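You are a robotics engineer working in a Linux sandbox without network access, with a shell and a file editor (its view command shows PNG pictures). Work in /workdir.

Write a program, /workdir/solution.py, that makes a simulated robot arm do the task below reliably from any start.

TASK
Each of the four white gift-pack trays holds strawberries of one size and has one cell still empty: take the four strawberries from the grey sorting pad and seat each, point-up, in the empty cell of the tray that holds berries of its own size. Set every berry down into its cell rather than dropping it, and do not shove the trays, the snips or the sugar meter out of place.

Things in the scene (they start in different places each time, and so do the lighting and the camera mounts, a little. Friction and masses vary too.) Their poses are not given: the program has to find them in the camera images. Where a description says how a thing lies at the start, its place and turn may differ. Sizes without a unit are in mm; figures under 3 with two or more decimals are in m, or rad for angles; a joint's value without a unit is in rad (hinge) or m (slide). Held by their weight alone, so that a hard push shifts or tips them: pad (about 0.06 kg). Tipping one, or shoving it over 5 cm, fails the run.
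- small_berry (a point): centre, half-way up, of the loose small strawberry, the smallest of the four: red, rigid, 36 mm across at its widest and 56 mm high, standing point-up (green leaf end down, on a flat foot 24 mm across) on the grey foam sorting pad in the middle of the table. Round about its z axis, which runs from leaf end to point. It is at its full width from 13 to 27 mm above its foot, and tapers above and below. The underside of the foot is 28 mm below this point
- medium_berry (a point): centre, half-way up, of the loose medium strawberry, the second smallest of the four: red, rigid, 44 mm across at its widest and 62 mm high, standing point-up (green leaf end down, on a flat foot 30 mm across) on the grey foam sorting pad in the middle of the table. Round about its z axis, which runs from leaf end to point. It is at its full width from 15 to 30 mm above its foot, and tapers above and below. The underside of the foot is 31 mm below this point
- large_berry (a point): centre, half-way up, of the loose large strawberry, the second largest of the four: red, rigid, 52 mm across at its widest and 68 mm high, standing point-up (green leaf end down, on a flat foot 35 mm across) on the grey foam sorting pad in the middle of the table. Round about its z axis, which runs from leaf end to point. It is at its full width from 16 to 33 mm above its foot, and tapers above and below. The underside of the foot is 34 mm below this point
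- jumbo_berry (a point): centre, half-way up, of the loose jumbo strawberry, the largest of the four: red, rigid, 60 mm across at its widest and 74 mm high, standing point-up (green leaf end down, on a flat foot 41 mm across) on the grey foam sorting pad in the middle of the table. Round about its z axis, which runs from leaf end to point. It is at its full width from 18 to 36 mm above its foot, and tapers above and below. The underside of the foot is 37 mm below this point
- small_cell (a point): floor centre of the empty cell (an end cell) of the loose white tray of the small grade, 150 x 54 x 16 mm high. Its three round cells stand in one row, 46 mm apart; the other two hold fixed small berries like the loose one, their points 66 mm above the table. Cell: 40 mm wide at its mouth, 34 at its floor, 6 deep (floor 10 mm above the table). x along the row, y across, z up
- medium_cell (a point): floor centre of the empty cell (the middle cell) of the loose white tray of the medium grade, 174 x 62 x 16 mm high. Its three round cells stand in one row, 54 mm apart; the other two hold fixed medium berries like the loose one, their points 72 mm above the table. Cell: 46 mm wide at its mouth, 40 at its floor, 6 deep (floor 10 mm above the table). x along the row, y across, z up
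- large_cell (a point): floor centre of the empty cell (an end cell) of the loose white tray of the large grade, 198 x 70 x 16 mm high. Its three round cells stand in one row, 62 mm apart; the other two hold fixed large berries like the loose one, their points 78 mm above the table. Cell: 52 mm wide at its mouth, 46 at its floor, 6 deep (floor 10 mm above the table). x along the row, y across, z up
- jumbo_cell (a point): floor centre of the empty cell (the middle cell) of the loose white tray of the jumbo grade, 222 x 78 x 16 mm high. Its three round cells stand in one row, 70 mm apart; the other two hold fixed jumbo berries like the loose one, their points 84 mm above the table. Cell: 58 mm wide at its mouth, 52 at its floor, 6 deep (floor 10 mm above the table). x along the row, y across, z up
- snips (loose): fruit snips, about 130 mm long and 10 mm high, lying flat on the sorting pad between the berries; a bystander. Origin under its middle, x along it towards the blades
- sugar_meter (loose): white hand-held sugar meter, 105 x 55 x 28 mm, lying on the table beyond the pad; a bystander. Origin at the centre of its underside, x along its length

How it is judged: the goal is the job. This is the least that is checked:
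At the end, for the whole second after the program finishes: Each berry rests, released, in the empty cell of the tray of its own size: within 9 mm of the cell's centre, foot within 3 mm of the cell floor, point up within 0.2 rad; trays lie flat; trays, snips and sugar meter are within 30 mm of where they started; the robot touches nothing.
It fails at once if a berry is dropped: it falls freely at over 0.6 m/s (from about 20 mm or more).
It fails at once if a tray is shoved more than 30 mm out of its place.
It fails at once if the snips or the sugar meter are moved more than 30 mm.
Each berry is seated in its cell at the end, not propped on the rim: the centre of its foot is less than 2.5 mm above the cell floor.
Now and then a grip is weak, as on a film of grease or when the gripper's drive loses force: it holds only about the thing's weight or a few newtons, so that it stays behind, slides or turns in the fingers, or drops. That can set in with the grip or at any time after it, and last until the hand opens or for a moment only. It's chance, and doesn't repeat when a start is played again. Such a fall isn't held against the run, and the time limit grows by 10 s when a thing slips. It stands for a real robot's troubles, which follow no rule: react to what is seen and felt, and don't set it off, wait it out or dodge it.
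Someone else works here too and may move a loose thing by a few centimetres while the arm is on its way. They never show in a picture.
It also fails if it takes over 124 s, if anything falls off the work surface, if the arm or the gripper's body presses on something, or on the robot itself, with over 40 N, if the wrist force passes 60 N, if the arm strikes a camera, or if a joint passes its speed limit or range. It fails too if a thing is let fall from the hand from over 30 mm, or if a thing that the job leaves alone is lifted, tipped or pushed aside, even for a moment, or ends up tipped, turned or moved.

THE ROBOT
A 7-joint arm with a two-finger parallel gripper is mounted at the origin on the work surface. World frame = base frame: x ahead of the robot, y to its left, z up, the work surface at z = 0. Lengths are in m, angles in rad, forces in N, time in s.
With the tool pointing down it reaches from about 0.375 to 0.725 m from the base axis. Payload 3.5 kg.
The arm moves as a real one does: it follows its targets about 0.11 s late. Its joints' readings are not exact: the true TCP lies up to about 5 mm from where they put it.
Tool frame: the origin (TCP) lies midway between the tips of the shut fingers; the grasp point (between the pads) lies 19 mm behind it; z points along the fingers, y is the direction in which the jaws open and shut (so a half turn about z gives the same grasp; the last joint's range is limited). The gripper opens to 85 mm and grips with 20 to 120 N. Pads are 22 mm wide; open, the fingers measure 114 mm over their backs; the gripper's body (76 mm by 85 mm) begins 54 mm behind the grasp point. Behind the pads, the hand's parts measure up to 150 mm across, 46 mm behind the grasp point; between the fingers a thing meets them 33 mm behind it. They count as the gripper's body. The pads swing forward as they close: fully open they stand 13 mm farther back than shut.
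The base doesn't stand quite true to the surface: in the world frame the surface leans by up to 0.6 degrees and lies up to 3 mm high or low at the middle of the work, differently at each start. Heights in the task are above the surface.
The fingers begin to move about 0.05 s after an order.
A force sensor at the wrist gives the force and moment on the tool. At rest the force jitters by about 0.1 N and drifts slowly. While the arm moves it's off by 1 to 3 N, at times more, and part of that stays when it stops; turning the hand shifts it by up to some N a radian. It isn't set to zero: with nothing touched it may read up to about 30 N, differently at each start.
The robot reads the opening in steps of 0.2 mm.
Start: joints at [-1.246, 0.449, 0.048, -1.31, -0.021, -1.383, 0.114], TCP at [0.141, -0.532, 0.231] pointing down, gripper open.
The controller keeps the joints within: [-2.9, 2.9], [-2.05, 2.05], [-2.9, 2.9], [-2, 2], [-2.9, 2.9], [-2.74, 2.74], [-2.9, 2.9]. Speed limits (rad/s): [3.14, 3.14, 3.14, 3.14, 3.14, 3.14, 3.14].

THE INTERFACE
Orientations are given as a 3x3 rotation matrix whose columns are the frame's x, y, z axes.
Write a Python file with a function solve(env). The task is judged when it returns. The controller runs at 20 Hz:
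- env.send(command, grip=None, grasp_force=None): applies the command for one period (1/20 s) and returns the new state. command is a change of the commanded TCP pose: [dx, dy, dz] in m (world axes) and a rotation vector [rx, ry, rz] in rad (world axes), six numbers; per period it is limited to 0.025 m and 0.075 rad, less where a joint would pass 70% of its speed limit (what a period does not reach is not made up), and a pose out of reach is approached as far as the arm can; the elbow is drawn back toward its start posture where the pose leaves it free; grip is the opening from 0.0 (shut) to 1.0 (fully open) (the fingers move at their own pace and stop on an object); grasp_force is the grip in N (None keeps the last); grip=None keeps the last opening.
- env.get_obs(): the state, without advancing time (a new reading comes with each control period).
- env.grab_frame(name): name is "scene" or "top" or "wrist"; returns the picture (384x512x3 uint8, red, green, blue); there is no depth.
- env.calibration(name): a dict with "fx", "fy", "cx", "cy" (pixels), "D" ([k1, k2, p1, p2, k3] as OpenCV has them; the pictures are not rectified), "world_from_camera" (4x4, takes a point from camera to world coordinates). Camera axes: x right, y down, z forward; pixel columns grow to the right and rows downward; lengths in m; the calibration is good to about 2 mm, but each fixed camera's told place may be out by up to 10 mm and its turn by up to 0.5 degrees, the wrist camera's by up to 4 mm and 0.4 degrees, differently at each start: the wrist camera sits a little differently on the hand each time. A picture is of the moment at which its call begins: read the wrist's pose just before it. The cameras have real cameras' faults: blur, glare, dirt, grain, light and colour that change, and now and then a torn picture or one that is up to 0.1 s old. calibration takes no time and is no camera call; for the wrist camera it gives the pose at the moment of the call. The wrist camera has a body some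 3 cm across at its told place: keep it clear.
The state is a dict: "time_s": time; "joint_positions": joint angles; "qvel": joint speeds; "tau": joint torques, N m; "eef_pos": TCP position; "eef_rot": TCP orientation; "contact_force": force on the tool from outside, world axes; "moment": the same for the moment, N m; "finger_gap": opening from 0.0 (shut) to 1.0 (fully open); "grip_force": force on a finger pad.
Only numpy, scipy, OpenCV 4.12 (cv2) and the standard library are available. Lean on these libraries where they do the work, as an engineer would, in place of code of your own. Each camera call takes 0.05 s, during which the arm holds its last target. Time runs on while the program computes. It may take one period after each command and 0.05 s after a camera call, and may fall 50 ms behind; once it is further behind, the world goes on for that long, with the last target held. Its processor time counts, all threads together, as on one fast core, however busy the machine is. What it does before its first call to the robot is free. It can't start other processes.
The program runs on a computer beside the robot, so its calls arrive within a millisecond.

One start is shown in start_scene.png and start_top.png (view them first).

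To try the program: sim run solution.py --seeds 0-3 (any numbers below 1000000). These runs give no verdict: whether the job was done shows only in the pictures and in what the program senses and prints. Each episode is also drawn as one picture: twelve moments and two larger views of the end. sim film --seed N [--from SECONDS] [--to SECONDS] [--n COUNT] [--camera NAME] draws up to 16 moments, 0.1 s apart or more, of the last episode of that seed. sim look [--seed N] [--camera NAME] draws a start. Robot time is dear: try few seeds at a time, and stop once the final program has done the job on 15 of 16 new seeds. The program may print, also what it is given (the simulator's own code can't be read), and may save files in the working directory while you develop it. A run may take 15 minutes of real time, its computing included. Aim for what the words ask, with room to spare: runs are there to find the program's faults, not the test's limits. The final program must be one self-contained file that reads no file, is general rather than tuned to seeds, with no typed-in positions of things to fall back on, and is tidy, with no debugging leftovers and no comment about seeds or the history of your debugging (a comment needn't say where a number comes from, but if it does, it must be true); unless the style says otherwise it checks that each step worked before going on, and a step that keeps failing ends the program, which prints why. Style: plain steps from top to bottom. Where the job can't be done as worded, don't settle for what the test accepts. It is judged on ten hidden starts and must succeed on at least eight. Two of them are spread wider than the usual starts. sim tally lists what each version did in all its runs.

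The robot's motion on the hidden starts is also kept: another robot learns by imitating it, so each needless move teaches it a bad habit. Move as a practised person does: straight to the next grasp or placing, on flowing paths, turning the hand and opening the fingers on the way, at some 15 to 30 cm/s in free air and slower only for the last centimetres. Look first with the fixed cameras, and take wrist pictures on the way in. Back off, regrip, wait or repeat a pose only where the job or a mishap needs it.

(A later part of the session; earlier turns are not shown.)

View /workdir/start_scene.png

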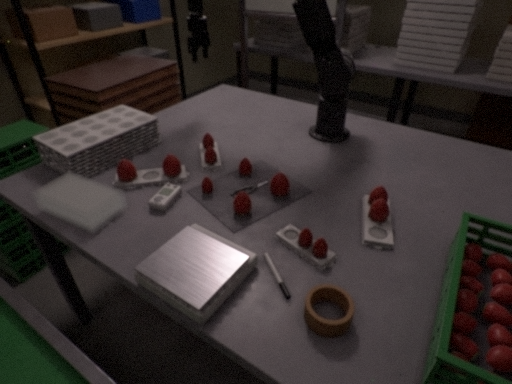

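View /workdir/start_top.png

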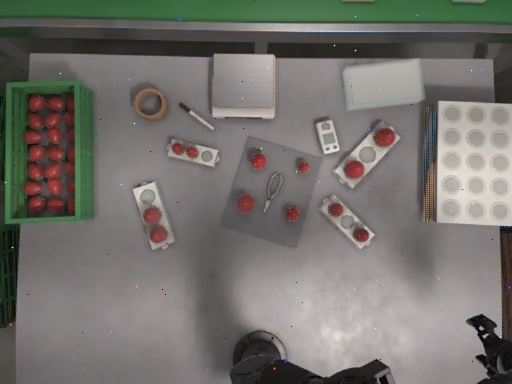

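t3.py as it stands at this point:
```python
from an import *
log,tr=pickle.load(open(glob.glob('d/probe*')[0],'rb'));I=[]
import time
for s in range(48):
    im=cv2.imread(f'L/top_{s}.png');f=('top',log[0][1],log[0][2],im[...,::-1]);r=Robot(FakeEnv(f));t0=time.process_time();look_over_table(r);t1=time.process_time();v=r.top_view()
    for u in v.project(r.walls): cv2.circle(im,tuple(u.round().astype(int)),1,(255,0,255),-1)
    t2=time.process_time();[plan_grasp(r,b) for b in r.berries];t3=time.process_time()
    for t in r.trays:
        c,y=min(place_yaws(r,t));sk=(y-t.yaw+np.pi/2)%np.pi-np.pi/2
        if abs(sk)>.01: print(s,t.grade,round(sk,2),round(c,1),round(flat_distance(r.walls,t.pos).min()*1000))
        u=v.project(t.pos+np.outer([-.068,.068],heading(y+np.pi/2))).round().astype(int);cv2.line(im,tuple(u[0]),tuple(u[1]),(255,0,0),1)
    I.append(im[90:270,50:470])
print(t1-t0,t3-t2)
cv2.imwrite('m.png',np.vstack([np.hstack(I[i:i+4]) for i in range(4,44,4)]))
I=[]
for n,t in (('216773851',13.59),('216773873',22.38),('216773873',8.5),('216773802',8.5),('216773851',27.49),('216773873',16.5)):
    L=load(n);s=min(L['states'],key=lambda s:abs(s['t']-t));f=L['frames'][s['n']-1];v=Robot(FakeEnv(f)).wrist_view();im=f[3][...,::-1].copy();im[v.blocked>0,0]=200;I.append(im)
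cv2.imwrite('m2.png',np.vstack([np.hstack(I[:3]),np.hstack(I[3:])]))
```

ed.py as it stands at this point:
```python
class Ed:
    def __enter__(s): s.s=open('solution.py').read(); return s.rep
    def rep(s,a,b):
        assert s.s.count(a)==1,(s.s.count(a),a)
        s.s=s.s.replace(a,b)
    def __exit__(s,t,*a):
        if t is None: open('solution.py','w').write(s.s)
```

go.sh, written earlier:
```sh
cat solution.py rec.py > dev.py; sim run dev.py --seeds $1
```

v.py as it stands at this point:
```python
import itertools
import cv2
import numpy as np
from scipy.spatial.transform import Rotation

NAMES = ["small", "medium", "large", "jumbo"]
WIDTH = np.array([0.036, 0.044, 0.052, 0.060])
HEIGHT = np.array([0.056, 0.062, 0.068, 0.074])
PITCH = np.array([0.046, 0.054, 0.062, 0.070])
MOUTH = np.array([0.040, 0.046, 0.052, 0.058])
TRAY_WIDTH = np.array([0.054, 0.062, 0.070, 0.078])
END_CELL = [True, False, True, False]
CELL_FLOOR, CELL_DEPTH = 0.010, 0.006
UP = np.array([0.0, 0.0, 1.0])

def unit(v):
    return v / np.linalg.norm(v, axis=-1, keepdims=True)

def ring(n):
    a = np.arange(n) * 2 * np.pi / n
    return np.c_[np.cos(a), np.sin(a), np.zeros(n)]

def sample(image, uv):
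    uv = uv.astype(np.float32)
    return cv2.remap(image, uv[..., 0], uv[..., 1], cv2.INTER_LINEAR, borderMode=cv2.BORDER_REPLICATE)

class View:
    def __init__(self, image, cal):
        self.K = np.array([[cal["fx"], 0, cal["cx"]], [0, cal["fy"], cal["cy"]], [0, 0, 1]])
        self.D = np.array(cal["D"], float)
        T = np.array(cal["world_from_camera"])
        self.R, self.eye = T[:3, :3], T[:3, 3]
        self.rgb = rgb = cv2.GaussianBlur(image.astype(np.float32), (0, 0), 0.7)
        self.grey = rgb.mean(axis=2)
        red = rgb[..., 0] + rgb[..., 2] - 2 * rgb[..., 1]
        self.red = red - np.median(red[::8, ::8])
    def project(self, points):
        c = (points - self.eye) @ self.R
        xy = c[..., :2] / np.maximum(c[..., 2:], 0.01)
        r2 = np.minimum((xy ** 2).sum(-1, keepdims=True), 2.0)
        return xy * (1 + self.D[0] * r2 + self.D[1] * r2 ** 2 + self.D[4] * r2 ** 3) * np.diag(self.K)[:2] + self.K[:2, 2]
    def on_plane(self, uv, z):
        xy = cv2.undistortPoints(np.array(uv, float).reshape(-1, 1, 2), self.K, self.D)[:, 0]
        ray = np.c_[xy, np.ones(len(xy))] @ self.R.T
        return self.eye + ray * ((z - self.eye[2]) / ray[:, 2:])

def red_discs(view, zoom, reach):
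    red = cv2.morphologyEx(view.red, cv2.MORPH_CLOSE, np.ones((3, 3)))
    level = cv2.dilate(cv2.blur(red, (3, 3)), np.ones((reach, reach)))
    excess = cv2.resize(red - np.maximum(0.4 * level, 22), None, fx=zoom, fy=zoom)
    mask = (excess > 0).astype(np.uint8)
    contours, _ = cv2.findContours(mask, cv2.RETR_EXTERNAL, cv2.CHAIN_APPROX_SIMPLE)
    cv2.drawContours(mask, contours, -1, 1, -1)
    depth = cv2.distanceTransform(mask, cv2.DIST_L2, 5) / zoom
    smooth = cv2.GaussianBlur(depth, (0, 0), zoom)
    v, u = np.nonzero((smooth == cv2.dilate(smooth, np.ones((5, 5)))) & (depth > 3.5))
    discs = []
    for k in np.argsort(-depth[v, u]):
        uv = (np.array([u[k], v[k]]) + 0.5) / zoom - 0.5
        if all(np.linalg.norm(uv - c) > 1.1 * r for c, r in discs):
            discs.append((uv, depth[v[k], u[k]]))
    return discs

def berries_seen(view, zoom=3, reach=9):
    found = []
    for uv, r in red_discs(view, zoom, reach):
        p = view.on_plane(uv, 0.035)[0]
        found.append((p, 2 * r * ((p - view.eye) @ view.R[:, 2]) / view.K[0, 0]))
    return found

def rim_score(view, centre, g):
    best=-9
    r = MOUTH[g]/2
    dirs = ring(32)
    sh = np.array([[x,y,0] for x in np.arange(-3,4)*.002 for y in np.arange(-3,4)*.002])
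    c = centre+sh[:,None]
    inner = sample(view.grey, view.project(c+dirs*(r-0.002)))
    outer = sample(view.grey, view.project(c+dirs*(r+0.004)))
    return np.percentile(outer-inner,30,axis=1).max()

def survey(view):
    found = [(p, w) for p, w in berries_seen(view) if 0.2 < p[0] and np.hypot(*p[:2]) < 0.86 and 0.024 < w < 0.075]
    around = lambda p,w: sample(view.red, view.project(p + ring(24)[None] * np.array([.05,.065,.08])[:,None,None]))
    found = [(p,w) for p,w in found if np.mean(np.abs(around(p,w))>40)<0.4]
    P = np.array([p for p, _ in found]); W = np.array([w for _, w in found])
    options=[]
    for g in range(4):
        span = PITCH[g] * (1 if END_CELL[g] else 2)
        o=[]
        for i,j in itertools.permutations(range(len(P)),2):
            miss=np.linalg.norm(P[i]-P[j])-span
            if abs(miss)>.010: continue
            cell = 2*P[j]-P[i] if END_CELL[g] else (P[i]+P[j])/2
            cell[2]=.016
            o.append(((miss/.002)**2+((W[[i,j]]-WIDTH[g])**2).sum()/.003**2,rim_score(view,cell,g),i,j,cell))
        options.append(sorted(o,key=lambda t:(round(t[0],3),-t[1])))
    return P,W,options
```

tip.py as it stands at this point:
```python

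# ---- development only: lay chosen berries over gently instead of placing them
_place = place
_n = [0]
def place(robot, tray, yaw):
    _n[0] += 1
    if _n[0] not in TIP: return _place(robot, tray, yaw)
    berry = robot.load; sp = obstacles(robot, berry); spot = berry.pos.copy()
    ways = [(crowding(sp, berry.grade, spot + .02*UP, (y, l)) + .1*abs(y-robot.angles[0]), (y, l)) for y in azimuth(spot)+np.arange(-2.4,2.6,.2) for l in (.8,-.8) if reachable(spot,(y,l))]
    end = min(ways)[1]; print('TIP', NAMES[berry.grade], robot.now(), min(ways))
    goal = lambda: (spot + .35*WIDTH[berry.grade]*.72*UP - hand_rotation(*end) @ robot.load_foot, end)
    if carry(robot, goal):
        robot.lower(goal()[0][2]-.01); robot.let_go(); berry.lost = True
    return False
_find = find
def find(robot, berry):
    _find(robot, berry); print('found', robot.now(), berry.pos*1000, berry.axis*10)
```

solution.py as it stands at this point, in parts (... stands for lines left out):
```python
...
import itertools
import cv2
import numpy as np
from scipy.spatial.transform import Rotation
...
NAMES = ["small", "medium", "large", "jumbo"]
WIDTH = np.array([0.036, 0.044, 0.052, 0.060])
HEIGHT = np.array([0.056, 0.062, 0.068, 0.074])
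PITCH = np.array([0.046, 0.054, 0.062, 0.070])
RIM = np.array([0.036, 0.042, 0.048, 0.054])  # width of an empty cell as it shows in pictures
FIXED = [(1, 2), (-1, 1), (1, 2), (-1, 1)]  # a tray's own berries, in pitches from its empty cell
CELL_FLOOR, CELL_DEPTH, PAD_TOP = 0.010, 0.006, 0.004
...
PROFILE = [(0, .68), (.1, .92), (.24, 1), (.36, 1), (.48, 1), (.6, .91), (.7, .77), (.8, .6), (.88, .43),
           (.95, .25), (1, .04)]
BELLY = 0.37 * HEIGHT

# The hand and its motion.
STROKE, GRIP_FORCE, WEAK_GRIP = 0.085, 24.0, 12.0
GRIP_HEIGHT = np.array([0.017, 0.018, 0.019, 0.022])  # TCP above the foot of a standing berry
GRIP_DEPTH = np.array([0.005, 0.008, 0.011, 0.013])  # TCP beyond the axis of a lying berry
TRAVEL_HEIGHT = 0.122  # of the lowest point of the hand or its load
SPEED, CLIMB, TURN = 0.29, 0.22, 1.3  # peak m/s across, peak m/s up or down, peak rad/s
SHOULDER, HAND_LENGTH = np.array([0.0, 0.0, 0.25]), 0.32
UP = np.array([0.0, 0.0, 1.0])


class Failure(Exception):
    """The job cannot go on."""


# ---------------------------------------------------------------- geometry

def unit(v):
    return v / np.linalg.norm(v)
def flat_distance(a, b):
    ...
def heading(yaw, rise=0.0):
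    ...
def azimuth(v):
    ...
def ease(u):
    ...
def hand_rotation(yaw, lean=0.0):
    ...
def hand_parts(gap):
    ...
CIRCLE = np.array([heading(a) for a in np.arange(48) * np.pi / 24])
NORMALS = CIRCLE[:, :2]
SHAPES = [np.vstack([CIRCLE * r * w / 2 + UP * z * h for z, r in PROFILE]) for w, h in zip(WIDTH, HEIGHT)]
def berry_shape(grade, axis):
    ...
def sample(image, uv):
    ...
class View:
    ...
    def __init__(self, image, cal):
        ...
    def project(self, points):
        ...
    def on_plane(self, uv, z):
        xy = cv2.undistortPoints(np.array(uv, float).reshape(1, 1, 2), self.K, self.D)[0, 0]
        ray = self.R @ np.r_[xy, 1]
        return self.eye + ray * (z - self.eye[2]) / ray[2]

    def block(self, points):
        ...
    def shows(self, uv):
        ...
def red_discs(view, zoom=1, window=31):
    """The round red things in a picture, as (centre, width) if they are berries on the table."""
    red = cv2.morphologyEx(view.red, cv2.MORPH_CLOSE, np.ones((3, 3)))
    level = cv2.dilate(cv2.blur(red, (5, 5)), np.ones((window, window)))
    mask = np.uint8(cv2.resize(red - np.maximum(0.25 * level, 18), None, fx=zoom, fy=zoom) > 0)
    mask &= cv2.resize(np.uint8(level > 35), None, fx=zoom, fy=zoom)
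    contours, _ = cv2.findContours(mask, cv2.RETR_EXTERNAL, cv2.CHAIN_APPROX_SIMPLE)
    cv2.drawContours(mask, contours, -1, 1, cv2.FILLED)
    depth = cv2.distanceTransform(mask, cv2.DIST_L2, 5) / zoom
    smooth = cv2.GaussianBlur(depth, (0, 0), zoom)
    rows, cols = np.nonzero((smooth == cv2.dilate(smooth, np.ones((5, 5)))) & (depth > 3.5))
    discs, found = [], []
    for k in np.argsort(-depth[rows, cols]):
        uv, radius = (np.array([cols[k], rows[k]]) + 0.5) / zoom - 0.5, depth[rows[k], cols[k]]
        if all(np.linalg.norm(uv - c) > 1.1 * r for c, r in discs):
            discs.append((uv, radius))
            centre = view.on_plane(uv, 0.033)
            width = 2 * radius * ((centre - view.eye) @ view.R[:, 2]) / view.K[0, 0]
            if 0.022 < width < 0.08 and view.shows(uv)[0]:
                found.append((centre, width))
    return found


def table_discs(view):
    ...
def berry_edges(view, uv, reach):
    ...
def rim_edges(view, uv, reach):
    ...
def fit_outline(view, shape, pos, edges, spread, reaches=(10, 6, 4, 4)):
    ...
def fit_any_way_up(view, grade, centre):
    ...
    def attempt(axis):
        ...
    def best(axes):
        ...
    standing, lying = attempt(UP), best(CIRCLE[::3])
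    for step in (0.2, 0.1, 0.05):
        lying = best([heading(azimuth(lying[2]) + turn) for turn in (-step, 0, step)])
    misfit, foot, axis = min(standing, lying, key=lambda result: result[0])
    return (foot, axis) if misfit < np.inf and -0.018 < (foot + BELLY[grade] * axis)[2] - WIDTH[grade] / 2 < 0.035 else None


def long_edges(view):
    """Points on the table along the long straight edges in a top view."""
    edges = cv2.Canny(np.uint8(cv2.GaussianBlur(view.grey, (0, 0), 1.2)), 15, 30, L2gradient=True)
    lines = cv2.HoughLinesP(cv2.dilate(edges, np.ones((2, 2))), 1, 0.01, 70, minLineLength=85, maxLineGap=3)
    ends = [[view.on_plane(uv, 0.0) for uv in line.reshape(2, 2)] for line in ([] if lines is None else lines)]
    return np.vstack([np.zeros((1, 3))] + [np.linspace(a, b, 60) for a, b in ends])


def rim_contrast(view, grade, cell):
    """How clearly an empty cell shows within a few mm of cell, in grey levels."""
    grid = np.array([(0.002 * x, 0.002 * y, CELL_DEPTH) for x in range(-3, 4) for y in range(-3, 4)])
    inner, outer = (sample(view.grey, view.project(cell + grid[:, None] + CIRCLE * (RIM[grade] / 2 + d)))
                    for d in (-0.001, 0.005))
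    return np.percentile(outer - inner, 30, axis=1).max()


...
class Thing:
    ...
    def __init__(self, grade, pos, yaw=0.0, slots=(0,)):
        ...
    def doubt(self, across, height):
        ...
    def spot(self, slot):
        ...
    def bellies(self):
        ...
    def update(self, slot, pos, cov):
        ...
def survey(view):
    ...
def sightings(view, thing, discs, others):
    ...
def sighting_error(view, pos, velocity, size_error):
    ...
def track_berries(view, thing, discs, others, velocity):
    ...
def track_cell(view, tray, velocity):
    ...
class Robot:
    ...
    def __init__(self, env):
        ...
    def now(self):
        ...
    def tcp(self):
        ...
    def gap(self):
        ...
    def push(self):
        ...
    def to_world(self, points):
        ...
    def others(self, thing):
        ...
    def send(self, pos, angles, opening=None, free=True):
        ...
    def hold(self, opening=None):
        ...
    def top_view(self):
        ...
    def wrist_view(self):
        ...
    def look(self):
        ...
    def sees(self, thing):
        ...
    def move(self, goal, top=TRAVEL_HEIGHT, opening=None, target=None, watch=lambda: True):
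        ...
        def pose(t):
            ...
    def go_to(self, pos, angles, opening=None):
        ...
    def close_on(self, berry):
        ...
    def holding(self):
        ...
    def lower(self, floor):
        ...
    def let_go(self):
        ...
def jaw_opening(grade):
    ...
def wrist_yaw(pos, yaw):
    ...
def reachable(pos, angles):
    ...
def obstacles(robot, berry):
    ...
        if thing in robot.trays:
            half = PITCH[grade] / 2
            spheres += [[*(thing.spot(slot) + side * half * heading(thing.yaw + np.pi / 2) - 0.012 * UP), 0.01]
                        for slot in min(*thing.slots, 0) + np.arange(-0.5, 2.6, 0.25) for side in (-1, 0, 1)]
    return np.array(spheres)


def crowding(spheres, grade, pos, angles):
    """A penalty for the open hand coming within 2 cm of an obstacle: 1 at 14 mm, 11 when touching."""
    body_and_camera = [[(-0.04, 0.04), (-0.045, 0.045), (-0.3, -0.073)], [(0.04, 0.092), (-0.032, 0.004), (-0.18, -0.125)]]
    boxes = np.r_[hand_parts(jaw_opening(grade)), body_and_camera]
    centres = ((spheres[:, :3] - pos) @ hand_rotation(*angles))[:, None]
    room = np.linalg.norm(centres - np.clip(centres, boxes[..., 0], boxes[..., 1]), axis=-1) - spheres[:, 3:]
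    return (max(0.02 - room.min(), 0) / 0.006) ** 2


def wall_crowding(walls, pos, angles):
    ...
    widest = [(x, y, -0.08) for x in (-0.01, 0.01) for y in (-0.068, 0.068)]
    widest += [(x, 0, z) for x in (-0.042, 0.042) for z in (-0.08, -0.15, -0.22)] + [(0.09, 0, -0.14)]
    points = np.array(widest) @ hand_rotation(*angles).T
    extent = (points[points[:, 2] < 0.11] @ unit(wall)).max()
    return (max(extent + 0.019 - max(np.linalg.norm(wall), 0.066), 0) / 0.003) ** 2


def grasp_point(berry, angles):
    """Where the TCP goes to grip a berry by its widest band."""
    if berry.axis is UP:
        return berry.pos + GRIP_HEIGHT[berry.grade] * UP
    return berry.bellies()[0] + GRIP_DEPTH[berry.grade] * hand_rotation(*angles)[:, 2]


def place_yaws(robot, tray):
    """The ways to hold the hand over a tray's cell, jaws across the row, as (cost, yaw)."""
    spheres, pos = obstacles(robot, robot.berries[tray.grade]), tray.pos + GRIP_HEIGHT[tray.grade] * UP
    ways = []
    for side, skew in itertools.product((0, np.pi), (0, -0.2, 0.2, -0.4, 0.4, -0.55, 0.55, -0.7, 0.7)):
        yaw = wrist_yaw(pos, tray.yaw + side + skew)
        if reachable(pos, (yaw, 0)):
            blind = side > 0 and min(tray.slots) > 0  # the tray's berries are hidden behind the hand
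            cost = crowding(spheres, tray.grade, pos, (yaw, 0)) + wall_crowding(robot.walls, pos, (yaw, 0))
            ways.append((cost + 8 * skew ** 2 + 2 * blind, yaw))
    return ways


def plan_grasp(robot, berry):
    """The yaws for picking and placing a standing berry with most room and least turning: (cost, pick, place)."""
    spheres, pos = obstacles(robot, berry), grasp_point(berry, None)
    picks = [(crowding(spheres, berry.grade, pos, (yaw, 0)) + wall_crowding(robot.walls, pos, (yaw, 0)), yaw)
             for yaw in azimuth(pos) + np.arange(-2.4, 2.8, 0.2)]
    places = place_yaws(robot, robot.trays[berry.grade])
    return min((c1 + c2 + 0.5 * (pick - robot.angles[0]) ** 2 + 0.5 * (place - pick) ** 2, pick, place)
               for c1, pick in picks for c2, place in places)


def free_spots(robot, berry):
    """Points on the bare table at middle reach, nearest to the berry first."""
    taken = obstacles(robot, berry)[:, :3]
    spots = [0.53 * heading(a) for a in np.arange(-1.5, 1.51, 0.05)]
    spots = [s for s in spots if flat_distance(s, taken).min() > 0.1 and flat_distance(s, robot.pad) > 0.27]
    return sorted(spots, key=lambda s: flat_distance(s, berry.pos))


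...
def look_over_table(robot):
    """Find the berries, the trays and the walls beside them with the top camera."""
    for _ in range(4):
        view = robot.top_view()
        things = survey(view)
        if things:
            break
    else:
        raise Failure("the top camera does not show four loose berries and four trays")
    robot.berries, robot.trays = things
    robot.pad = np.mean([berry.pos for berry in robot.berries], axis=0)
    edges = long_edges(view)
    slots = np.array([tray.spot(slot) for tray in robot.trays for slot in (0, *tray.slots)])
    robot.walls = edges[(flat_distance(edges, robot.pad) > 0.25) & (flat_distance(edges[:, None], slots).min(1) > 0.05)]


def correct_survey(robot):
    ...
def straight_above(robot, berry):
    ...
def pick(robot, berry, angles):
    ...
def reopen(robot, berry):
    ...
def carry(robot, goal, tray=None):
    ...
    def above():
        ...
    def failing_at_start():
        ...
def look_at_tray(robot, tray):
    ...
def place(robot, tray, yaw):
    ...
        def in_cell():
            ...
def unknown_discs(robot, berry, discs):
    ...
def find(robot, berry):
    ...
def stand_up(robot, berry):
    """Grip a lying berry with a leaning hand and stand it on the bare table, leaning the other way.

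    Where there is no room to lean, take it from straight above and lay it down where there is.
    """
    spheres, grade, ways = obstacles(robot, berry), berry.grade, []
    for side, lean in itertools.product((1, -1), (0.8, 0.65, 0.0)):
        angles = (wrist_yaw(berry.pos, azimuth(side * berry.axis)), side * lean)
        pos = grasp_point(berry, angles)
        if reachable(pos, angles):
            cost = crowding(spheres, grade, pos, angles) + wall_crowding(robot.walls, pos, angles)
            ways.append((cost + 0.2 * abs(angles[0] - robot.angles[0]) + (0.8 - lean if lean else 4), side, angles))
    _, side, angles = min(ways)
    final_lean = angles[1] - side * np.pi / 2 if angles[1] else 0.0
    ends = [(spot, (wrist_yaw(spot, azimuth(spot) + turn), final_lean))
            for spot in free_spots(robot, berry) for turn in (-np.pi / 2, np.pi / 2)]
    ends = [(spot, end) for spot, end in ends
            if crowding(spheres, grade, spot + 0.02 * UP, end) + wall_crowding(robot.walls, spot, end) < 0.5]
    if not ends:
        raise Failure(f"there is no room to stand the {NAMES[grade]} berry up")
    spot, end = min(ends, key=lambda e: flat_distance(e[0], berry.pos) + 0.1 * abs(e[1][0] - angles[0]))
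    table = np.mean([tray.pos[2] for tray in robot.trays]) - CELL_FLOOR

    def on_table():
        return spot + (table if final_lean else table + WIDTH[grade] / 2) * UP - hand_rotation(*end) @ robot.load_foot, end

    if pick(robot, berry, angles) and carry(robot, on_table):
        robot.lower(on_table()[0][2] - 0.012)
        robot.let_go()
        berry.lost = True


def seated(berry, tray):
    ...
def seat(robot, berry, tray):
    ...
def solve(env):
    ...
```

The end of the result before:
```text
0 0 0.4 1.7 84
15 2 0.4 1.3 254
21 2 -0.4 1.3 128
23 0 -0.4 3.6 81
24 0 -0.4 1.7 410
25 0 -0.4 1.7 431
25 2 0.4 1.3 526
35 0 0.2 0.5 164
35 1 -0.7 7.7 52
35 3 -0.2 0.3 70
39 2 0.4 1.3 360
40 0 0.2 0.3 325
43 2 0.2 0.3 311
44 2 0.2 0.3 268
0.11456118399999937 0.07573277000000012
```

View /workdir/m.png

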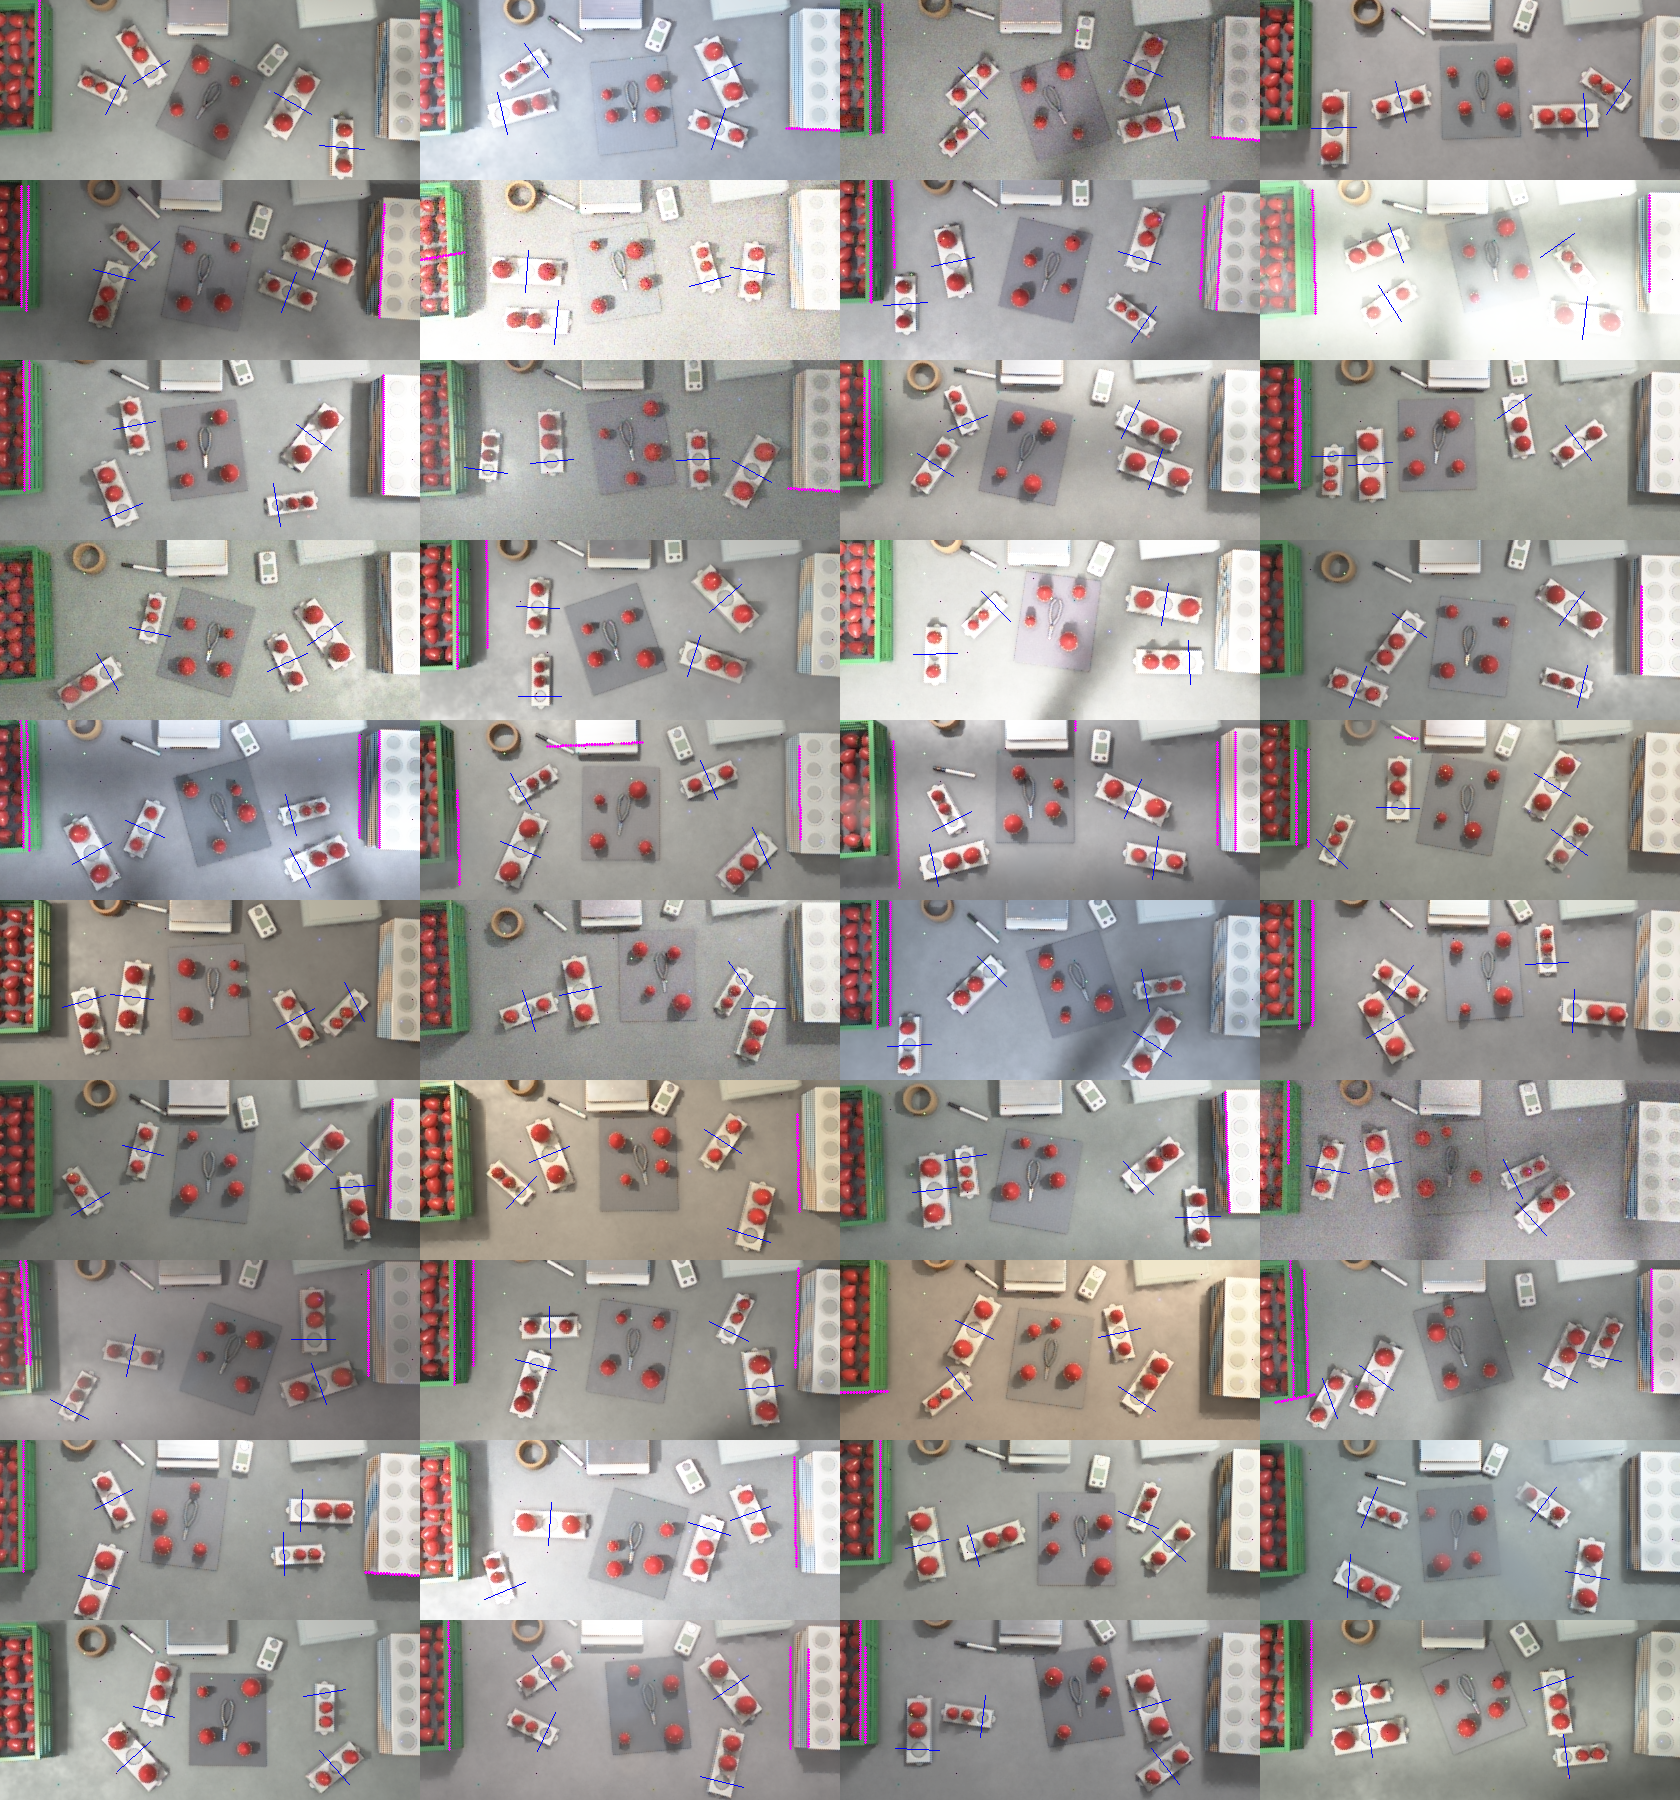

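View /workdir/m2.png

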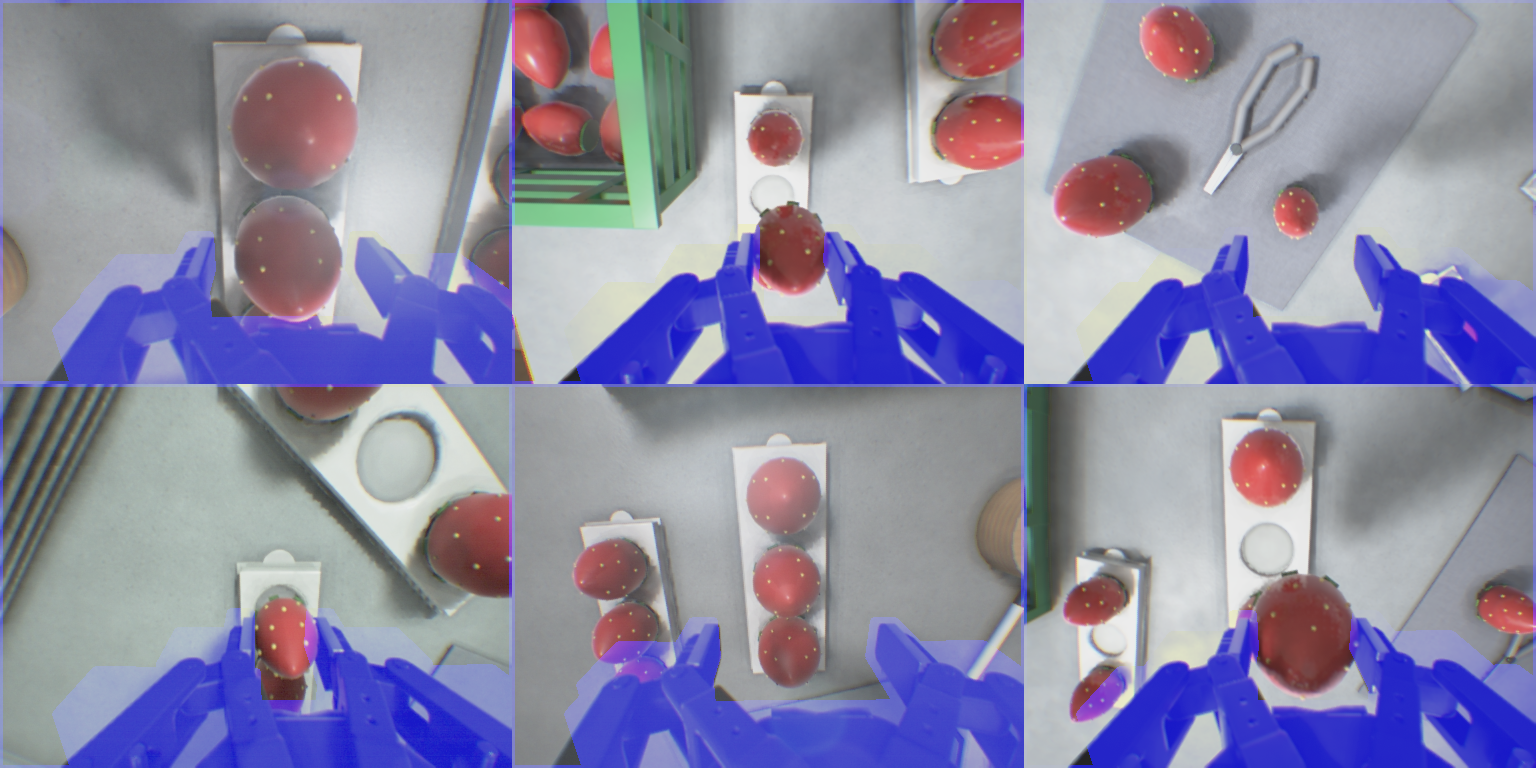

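```bash
cd /workdir; python3 - <<'E'
s=open('solution.py').read()
a=s.index('def long_edges');b=s.index('def rim_contrast')
s=s[:a]+'''def long_edges(view):
    """Points on the table along edges, longer than any tray, that run down a top view."""
    slope = sum(np.abs(cv2.Sobel(cv2.GaussianBlur(c, (5, 9), 0), -1, 1, 0, scale=1 / 8)) for c in (view.grey, view.red / 2))
    edges = np.uint8(slope > 2 + 2.5 * np.median(slope[::4, ::4]))
    bands = cv2.morphologyEx(cv2.dilate(edges, np.ones((5, 7))), cv2.MORPH_OPEN, np.ones((101, 1)))
    rows, cols = np.nonzero((cv2.erode(edges, np.ones((1, 2))) & cv2.dilate(bands, np.ones((1, 5))))[::3])
    return view.on_plane(np.c_[np.r_[cols, 0], np.r_[3 * rows, 0]], 0.0)


'''+s[b:]
s=s.replace('''.reshape(1, 1, 2), self.K, self.D)[0, 0]
        ray = self.R @ np.r_[xy, 1]
        return self.eye + ray * (z - self.eye[2]) / ray[2]''','''.reshape(-1, 1, 2), self.K, self.D)[:, 0]
        rays = np.c_[xy, np.ones(len(xy))] @ self.R.T
        return self.eye + rays * (z - self.eye[2]) / rays[:, 2:]''').replace("centre = view.on_plane(uv, 0.033)","centre = view.on_plane(uv, 0.033)[0]")
s=s.replace(".min(1) > 0.05)]",".min(1) > 0.056)]")
open('solution.py','w').write(s)
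E
python3 t3.py
```

View /workdir/m.png

```text
0 0 0.4 1.7 77
5 1 -0.7 14.6 68
5 3 -0.4 1.3 57
7 0 0.4 1.7 66
7 3 0.4 1.3 57
10 1 0.55 3.6 61
12 1 -0.55 3.6 58
13 0 -0.7 10.1 60
15 0 -0.7 11.5 56
15 2 -0.4 3.3 58
21 2 -0.4 1.3 57
21 3 0.4 1.3 56
23 0 -0.55 6.1 78
24 0 -0.4 1.8 57
25 0 -0.4 1.7 127
25 2 -0.7 12.1 60
27 1 0.4 1.5 63
27 3 0.4 1.3 59
28 2 -0.55 5.7 56
30 1 -0.55 4.6 63
31 1 -0.2 0.3 79
35 0 0.2 0.5 107
35 1 -0.4 3.1 57
39 2 0.4 1.3 125
40 0 0.2 0.3 156
41 2 0.2 0.3 57
41 3 -0.4 1.3 57
42 1 0.4 1.8 61
43 2 0.2 0.3 245
44 2 0.2 0.3 88
0.09801829499999926 0.09869769400000017
```

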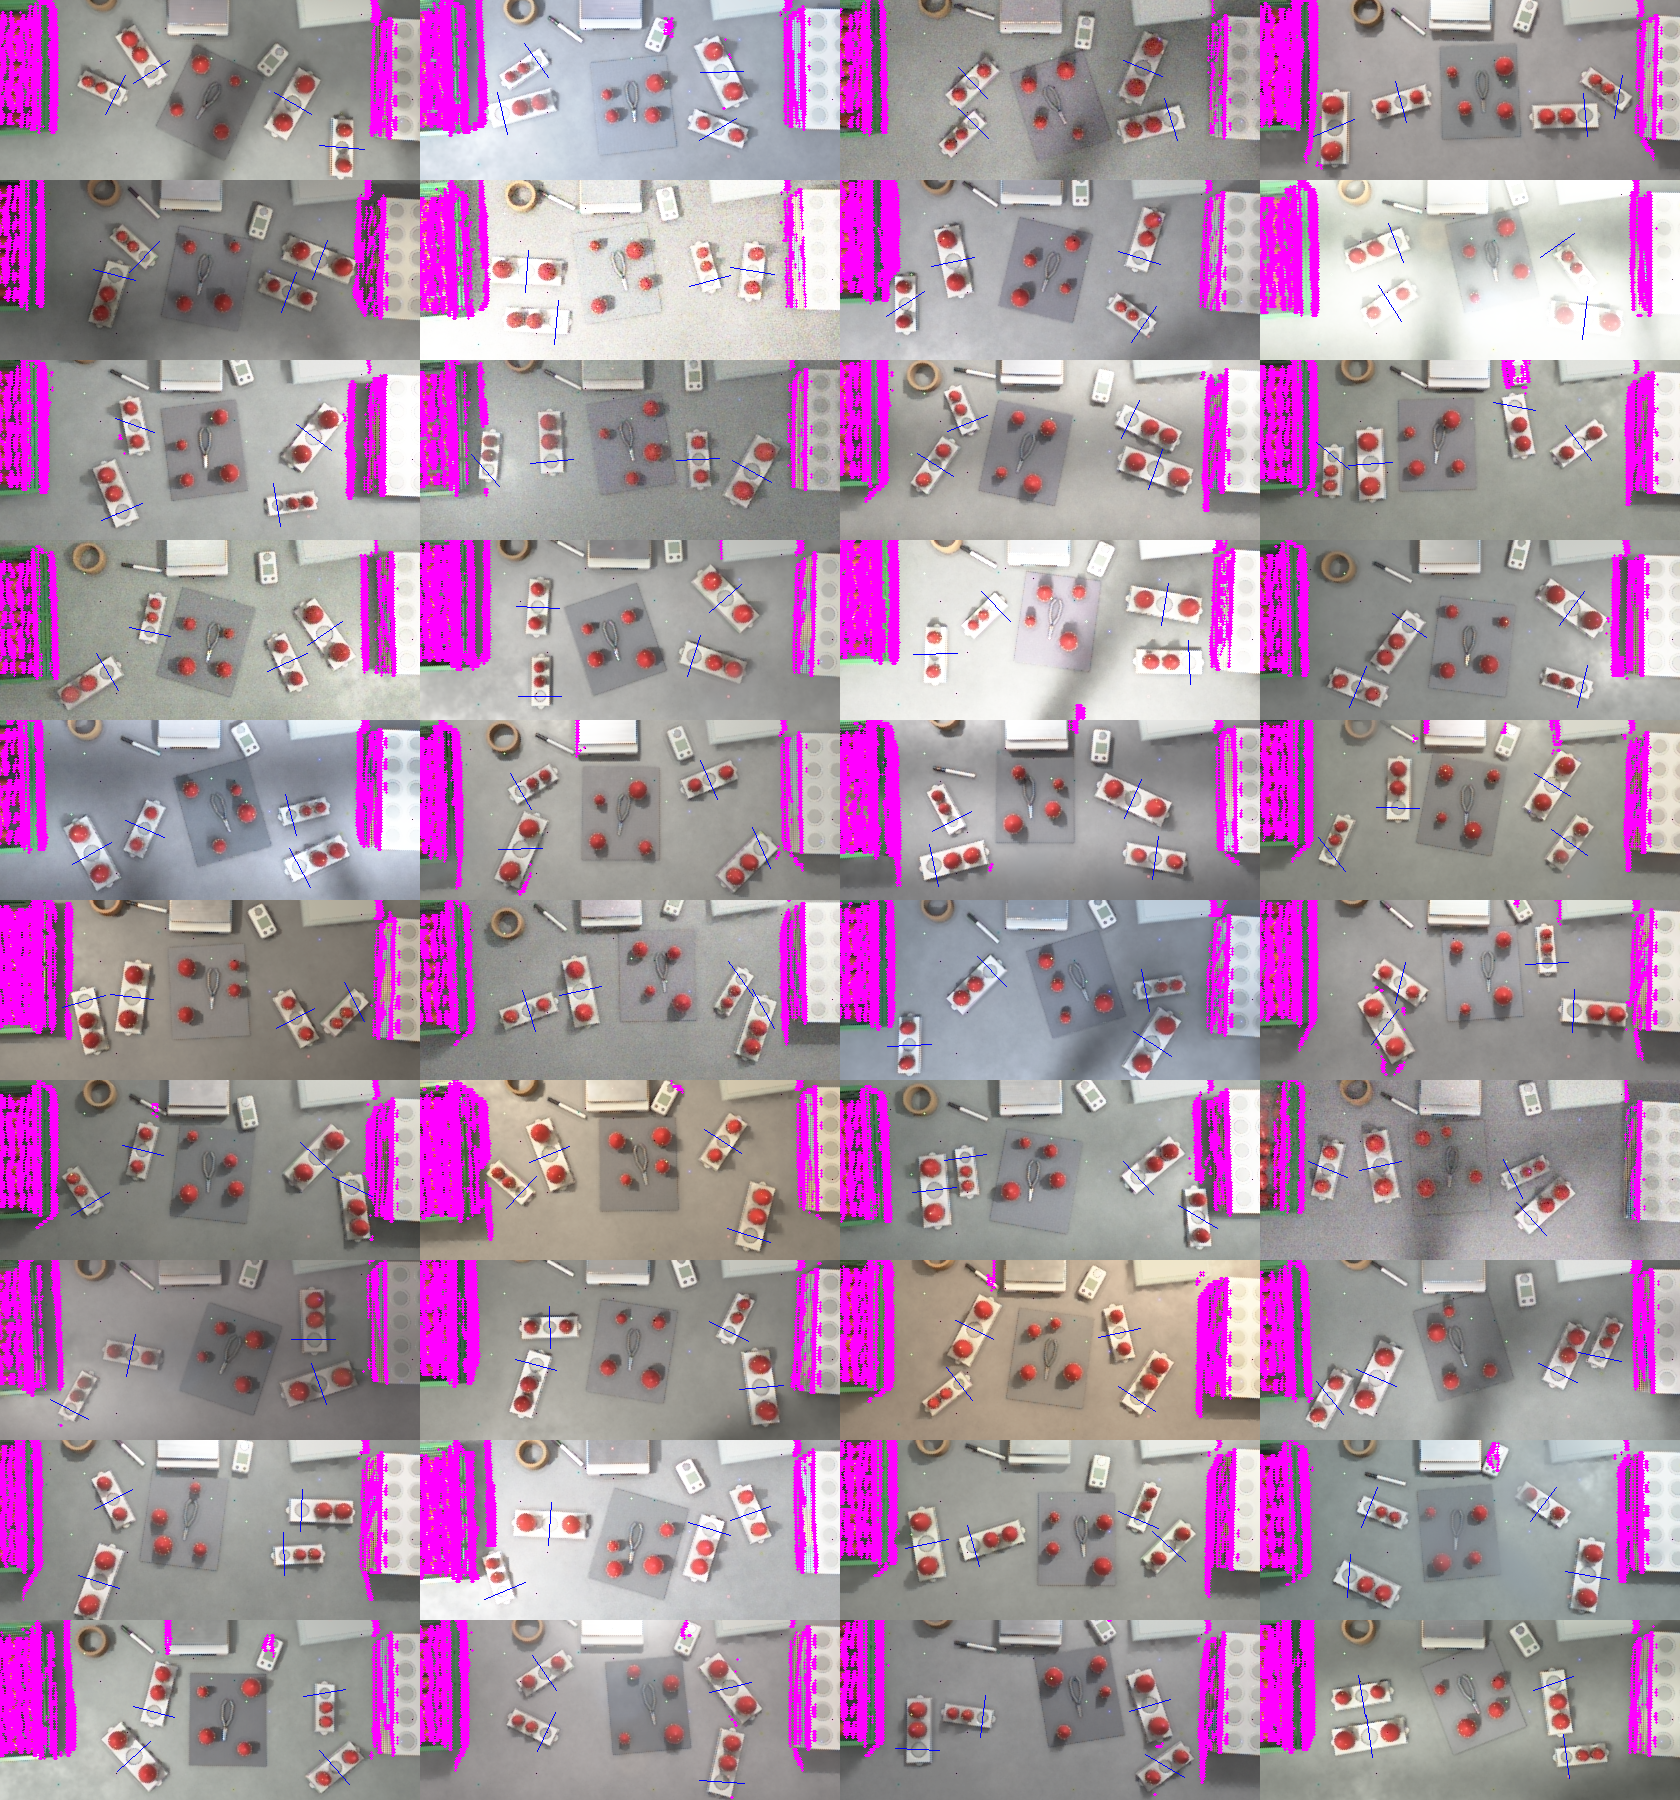

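```bash
cd /workdir; python3 - <<'E'
from ed import Ed
with Ed() as rep:
    rep("edges = np.uint8(slope > 2 + 2.5 * np.median(slope[::4, ::4]))","edges = np.uint8((slope > 2 + 2.5 * np.median(slope[::4, ::4])) & (view.blocked == 0))")
    rep("""    edges = long_edges(view)
    slots = np.array([tray.spot(slot) for tray in robot.trays for slot in (0, *tray.slots)])
    robot.walls = edges[(flat_distance(edges, robot.pad) > 0.25) & (flat_distance(edges[:, None], slots).min(1) > 0.056)]
""","""    view.block(robot.pad + 0.22 * CIRCLE)
    for tray in robot.trays:
        view.block(np.vstack([tray.spot(slot) + 0.8 * PITCH[tray.grade] * CIRCLE for slot in (0, *tray.slots)]))
    robot.walls = long_edges(view)
""")
s=open('solution.py').read()
a=s.index('def crowding');b=s.index('def grasp_point')
s=s[:a]+'''def crowding(robot, berry, pos, options):
    """For each (yaw, lean) of the open hand at pos, a penalty for coming near anything but the berry."""
    spheres = obstacles(robot, berry)
    wall = (robot.walls[flat_distance(robot.walls, pos).argmin()] - pos) * [1, 1, 0]
    boxes = np.r_[hand_parts(jaw_opening(berry.grade)), BODY_AND_CAMERA]
    costs = []
    for angles in options:
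        rotation = hand_rotation(*angles)
        centres = ((spheres[:, :3] - pos) @ rotation)[:, None]
        room = np.linalg.norm(centres - np.clip(centres, boxes[..., 0], boxes[..., 1]), axis=-1) - spheres[:, 3:]
        corners = OUTERMOST @ rotation.T
        wall_room = max(np.linalg.norm(wall), 0.064) - (corners[corners[:, 2] < 0.11] @ unit(wall)).max()
        costs.append((max(0.02 - room.min(), 0) / 0.006) ** 2 + (max(0.016 - wall_room, 0) / 0.003) ** 2)
    return costs


'''+s[b:]
a=s.index('def place_yaws');b=s.index('def free_spots')
s=s[:a]+'''def place_yaws(robot, tray):
    """The ways to hold the hand over a tray's cell, jaws about across the row, as (cost, yaw)."""
    pos, ways = tray.pos + GRIP_HEIGHT[tray.grade] * UP, []
    for side, skew in itertools.product((0, np.pi), (0, -0.2, 0.2, -0.4, 0.4, -0.55, 0.55, -0.7, 0.7)):
        yaw = wrist_yaw(pos, tray.yaw + side + skew)
        if reachable(pos, (yaw, 0)):
            blind = side > 0 and min(tray.slots) > 0  # the tray's berries would be hidden behind the hand
            ways.append((8 * skew ** 2 + 2 * blind, yaw))
    extra = crowding(robot, robot.berries[tray.grade], pos, [(yaw, 0) for _, yaw in ways])
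    return [(cost + more, yaw) for (cost, yaw), more in zip(ways, extra)]


def plan_grasp(robot, berry):
    """The yaws for picking and placing a standing berry with most room and least turning: (cost, pick, place)."""
    pos = grasp_point(berry, None)
    yaws = azimuth(pos) + np.arange(-2.4, 2.8, 0.2)
    picks = zip(crowding(robot, berry, pos, [(yaw, 0) for yaw in yaws]), yaws)
    places = place_yaws(robot, robot.trays[berry.grade])
    return min((c1 + c2 + 0.5 * (pick - robot.angles[0]) ** 2 + 0.5 * (place - pick) ** 2, pick, place)
               for c1, pick in picks for c2, place in places)


'''+s[b:]
open('solution.py','w').write(s)
with Ed() as rep:
    rep("SHOULDER, HAND_LENGTH = np.array([0.0, 0.0, 0.25]), 0.32\n","""SHOULDER, HAND_LENGTH = np.array([0.0, 0.0, 0.25]), 0.32
# In the tool frame: boxes around the gripper's body and the wrist camera, and the hand's outermost points.
BODY_AND_CAMERA = [[(-0.04, 0.04), (-0.045, 0.045), (-0.3, -0.073)], [(0.04, 0.092), (-0.032, 0.004), (-0.18, -0.125)]]
OUTERMOST = np.array([(x, y, -0.08) for x in (-0.01, 0.01) for y in (-0.068, 0.068)] + [(0.09, 0, -0.14)]
                     + [(x, 0, z) for x in (-0.042, 0.042) for z in (-0.08, -0.15, -0.22)])
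""")
    rep("spheres, grade, ways = obstacles(robot, berry), berry.grade, []","grade, ways = berry.grade, []")
    rep("""            cost = crowding(spheres, grade, pos, angles) + wall_crowding(robot.walls, pos, angles)
""","""            cost, = crowding(robot, berry, pos, [angles])
""")
    rep("""for spot, end in ends
            if crowding(spheres, grade, spot + 0.02 * UP, end) + wall_crowding(robot.walls, spot, end) < 0.5]""","for spot, end in ends if crowding(robot, berry, spot + 0.02 * UP, [end])[0] < 0.5]")
s=open('tip.py').read().replace("crowding(sp, berry.grade, spot + .02*UP, (y, l))","crowding(robot, berry, spot + .02*UP, [(y, l)])[0]");open('tip.py','w').write(s)
E
python3 t3.py; sh go.sh 15; sh go.sh 30; sh go.sh 7;  sh go.sh 9; python3 an.py 4
```

```text
0 0 0.4 1.7 77
7 3 -0.55 4.8 73
10 1 0.7 7.6 61
13 0 -0.7 9.5 60
15 0 -0.7 21.5 56
15 2 0.4 1.3 356
21 2 -0.4 1.3 73
23 0 -0.4 3.7 78
24 0 -0.4 1.7 57
25 0 -0.4 1.7 127
25 2 -0.4 3.6 68
28 2 0.7 9.5 69
30 1 -0.55 3.6 66
31 1 -0.2 0.3 79
32 0 0.4 1.9 61
35 0 0.2 0.5 107
35 1 -0.7 8.6 64
39 2 0.4 1.3 125
40 0 0.2 0.3 156
43 2 0.2 0.3 245
44 2 0.2 0.3 88
0.09745647399999946 0.05893919599999897
seed 15: ran (29.8 s, 0.1 s of it while the program computed)
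  peaks (forces smoothed over 0.04 s; joint_speed as a share of its limit): {'wrist_N': 14.01, 'joint_speed': 0.29}
  printed:
    d/run_217404958.pkl
    set down medium [-1.7 -0.7 -0.7] [-2.1  0.  17.9] 3.5584845430651666 7.455311696358212 9.7 -2.5 0.0
    set down jumbo [ 0.6 -0.1  1.8] [-1.  0. 22.] 4.323876064573579 9.613947839907032 12.5 -1.9 0.0
    set down large [ 0.6 -0.3 -0.3] [ 0.5  0.  19.6] 8.683247911568468 13.29003628669895 5.6 -1.9 0.0
    The grip on the small berry gave way: taking it again.
    set down small [0.5 0.4 2.9] [-0.7  0.  17.5] 6.949862606625777 11.303699269535825 7.7 -3.2 2.44
    [array([ 2.3, -0.5,  0.1]), array([-0.6, -0.4, -2.3]), array([-0.4, -0.1, -5. ]), array([-0.2,  0.4, -2.3])]
    All four berries are seated.
seed 15 drawn, picture: /workdir/pics/film_11_15.png
1 run
seed 30: ran (25.8 s, 0.1 s of it while the program computed)
  peaks (forces smoothed over 0.04 s; joint_speed as a share of its limit): {'wrist_N': 15.08, 'joint_speed': 0.3}
  printed:
    d/run_217585424.pkl
    set down large [-1.1  0.1  1.3] [-0.6  0.  18.6] 1.79917260361318 7.579202459552415 12.3 1.7 3.14
    set down jumbo [-1.7  1.7  0.4] [-1.1  0.  22.3] -0.019391863911508714 4.169938906746528 13.9 2.1 3.14
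    set down small [-1.2 -0.3 -1.4] [-1.3  0.  16.1] 1.7358443364235894 7.865064700837367 9.2 2.1 3.14
    set down medium [ 0.5 -0.7  2.5] [-0.4  0.  18.2] 4.048524586947287 8.270367088425262 7.1 2.1 2.74
    [array([ 0.4, -0.5, -4. ]), array([-1.6,  0.1, -0.6]), array([-1.2,  1.2, -1.8]), array([-1.5,  0.9, -1.6])]
    All four berries are seated.
seed 30 drawn, picture: /workdir/pics/film_12_30.png
1 run
seed 7: ran (27.5 s, 0.1 s of it while the program computed)
  peaks (forces smoothed over 0.04 s; joint_speed as a share of its limit): {'wrist_N': 16.67, 'joint_speed': 0.49}
  printed:
    d/run_217743168.pkl
    set down medium [ 0.3 -0.   1.7] [-1.1  0.  17.7] 6.3786592934916015 11.945680274574077 14.4 -0.2 0.0
    set down small [-0.8 -0.5 -2.7] [ 0.2  0.  17.5] 5.721385725685202 9.605616347008581 7.9 0.6 0.0
    set down large [-0.3 -0.8 -1.4] [ 0.7  0.  18.5] 2.773939382443381 8.321075066813794 10.2 0.9 0.0
    set down jumbo [ 0.2 -0.   0.5] [ 0.8  0.  22.5] 5.0942382990953465 13.298644064381186 8.5 0.4 0.55
    [array([-1.7, -3.1, -5.7]), array([ 0.8, -0.5, -0.7]), array([-0.4, -1.3, -2.6]), array([-2.2, -2.2, -2.1])]
    All four berries are seated.
seed 7 drawn, picture: /workdir/pics/film_13_7.png
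1 run
seed 9: ran (25.93 s, 0.08 s of it while the program computed)
  peaks (forces smoothed over 0.04 s; joint_speed as a share of its limit): {'wrist_N': 18.03, 'joint_speed': 0.52}
  printed:
    d/run_217880588.pkl
    set down medium [-0.3 -0.7  1.3] [-1.3  0.  18.2] 7.453588898793365 13.062232217726134 11.2 2.8 3.14
    set down jumbo [0.3 0.3 0.2] [-1.1  0.  21.5] 4.231997534828668 9.634740363199263 5.8 3.0 0.0
    set down small [0.  0.  1.5] [-1.4  0.  18.3] 1.5209506384994544 8.158615964187957 8.5 2.8 3.14
    set down large [-0.6 -1.3 -0. ] [ 1.1  0.  19.1] 3.9372360807047193 9.26313819159777 14.1 2.8 0.0
    [array([-1.5,  0.2, -1.4]), array([-1.3, -0.7, -2.1]), array([-0.4, -1.6, -0.8]), array([ 0.1,  2.7, -2.9])]
    All four berries are seated.
seed 9 drawn, picture: /workdir/pics/film_14_9.png
1 run
d/run_217404958.pkl
  weak [] q4 -1.97 -0.87 q7 -1.53 1.42 bias [5.1 3.1 4.5] cpu 44
d/run_217585424.pkl
  weak [(9.85, 24.8, 58.1)] q4 -1.85 -1.01 q7 -0.37 1.03 bias [4.2 1.7 1.9] cpu 48
d/run_217743168.pkl
  weak [] q4 -1.94 -0.91 q7 -2.12 1.9 bias [4.3 1.3 2.8] cpu 44
d/run_217880588.pkl
  weak [(10.1833, 24.8, 57.9)] q4 -1.92 -1.03 q7 -0.78 2.28 bias [1.2 1.4 1.3] cpu 42
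```

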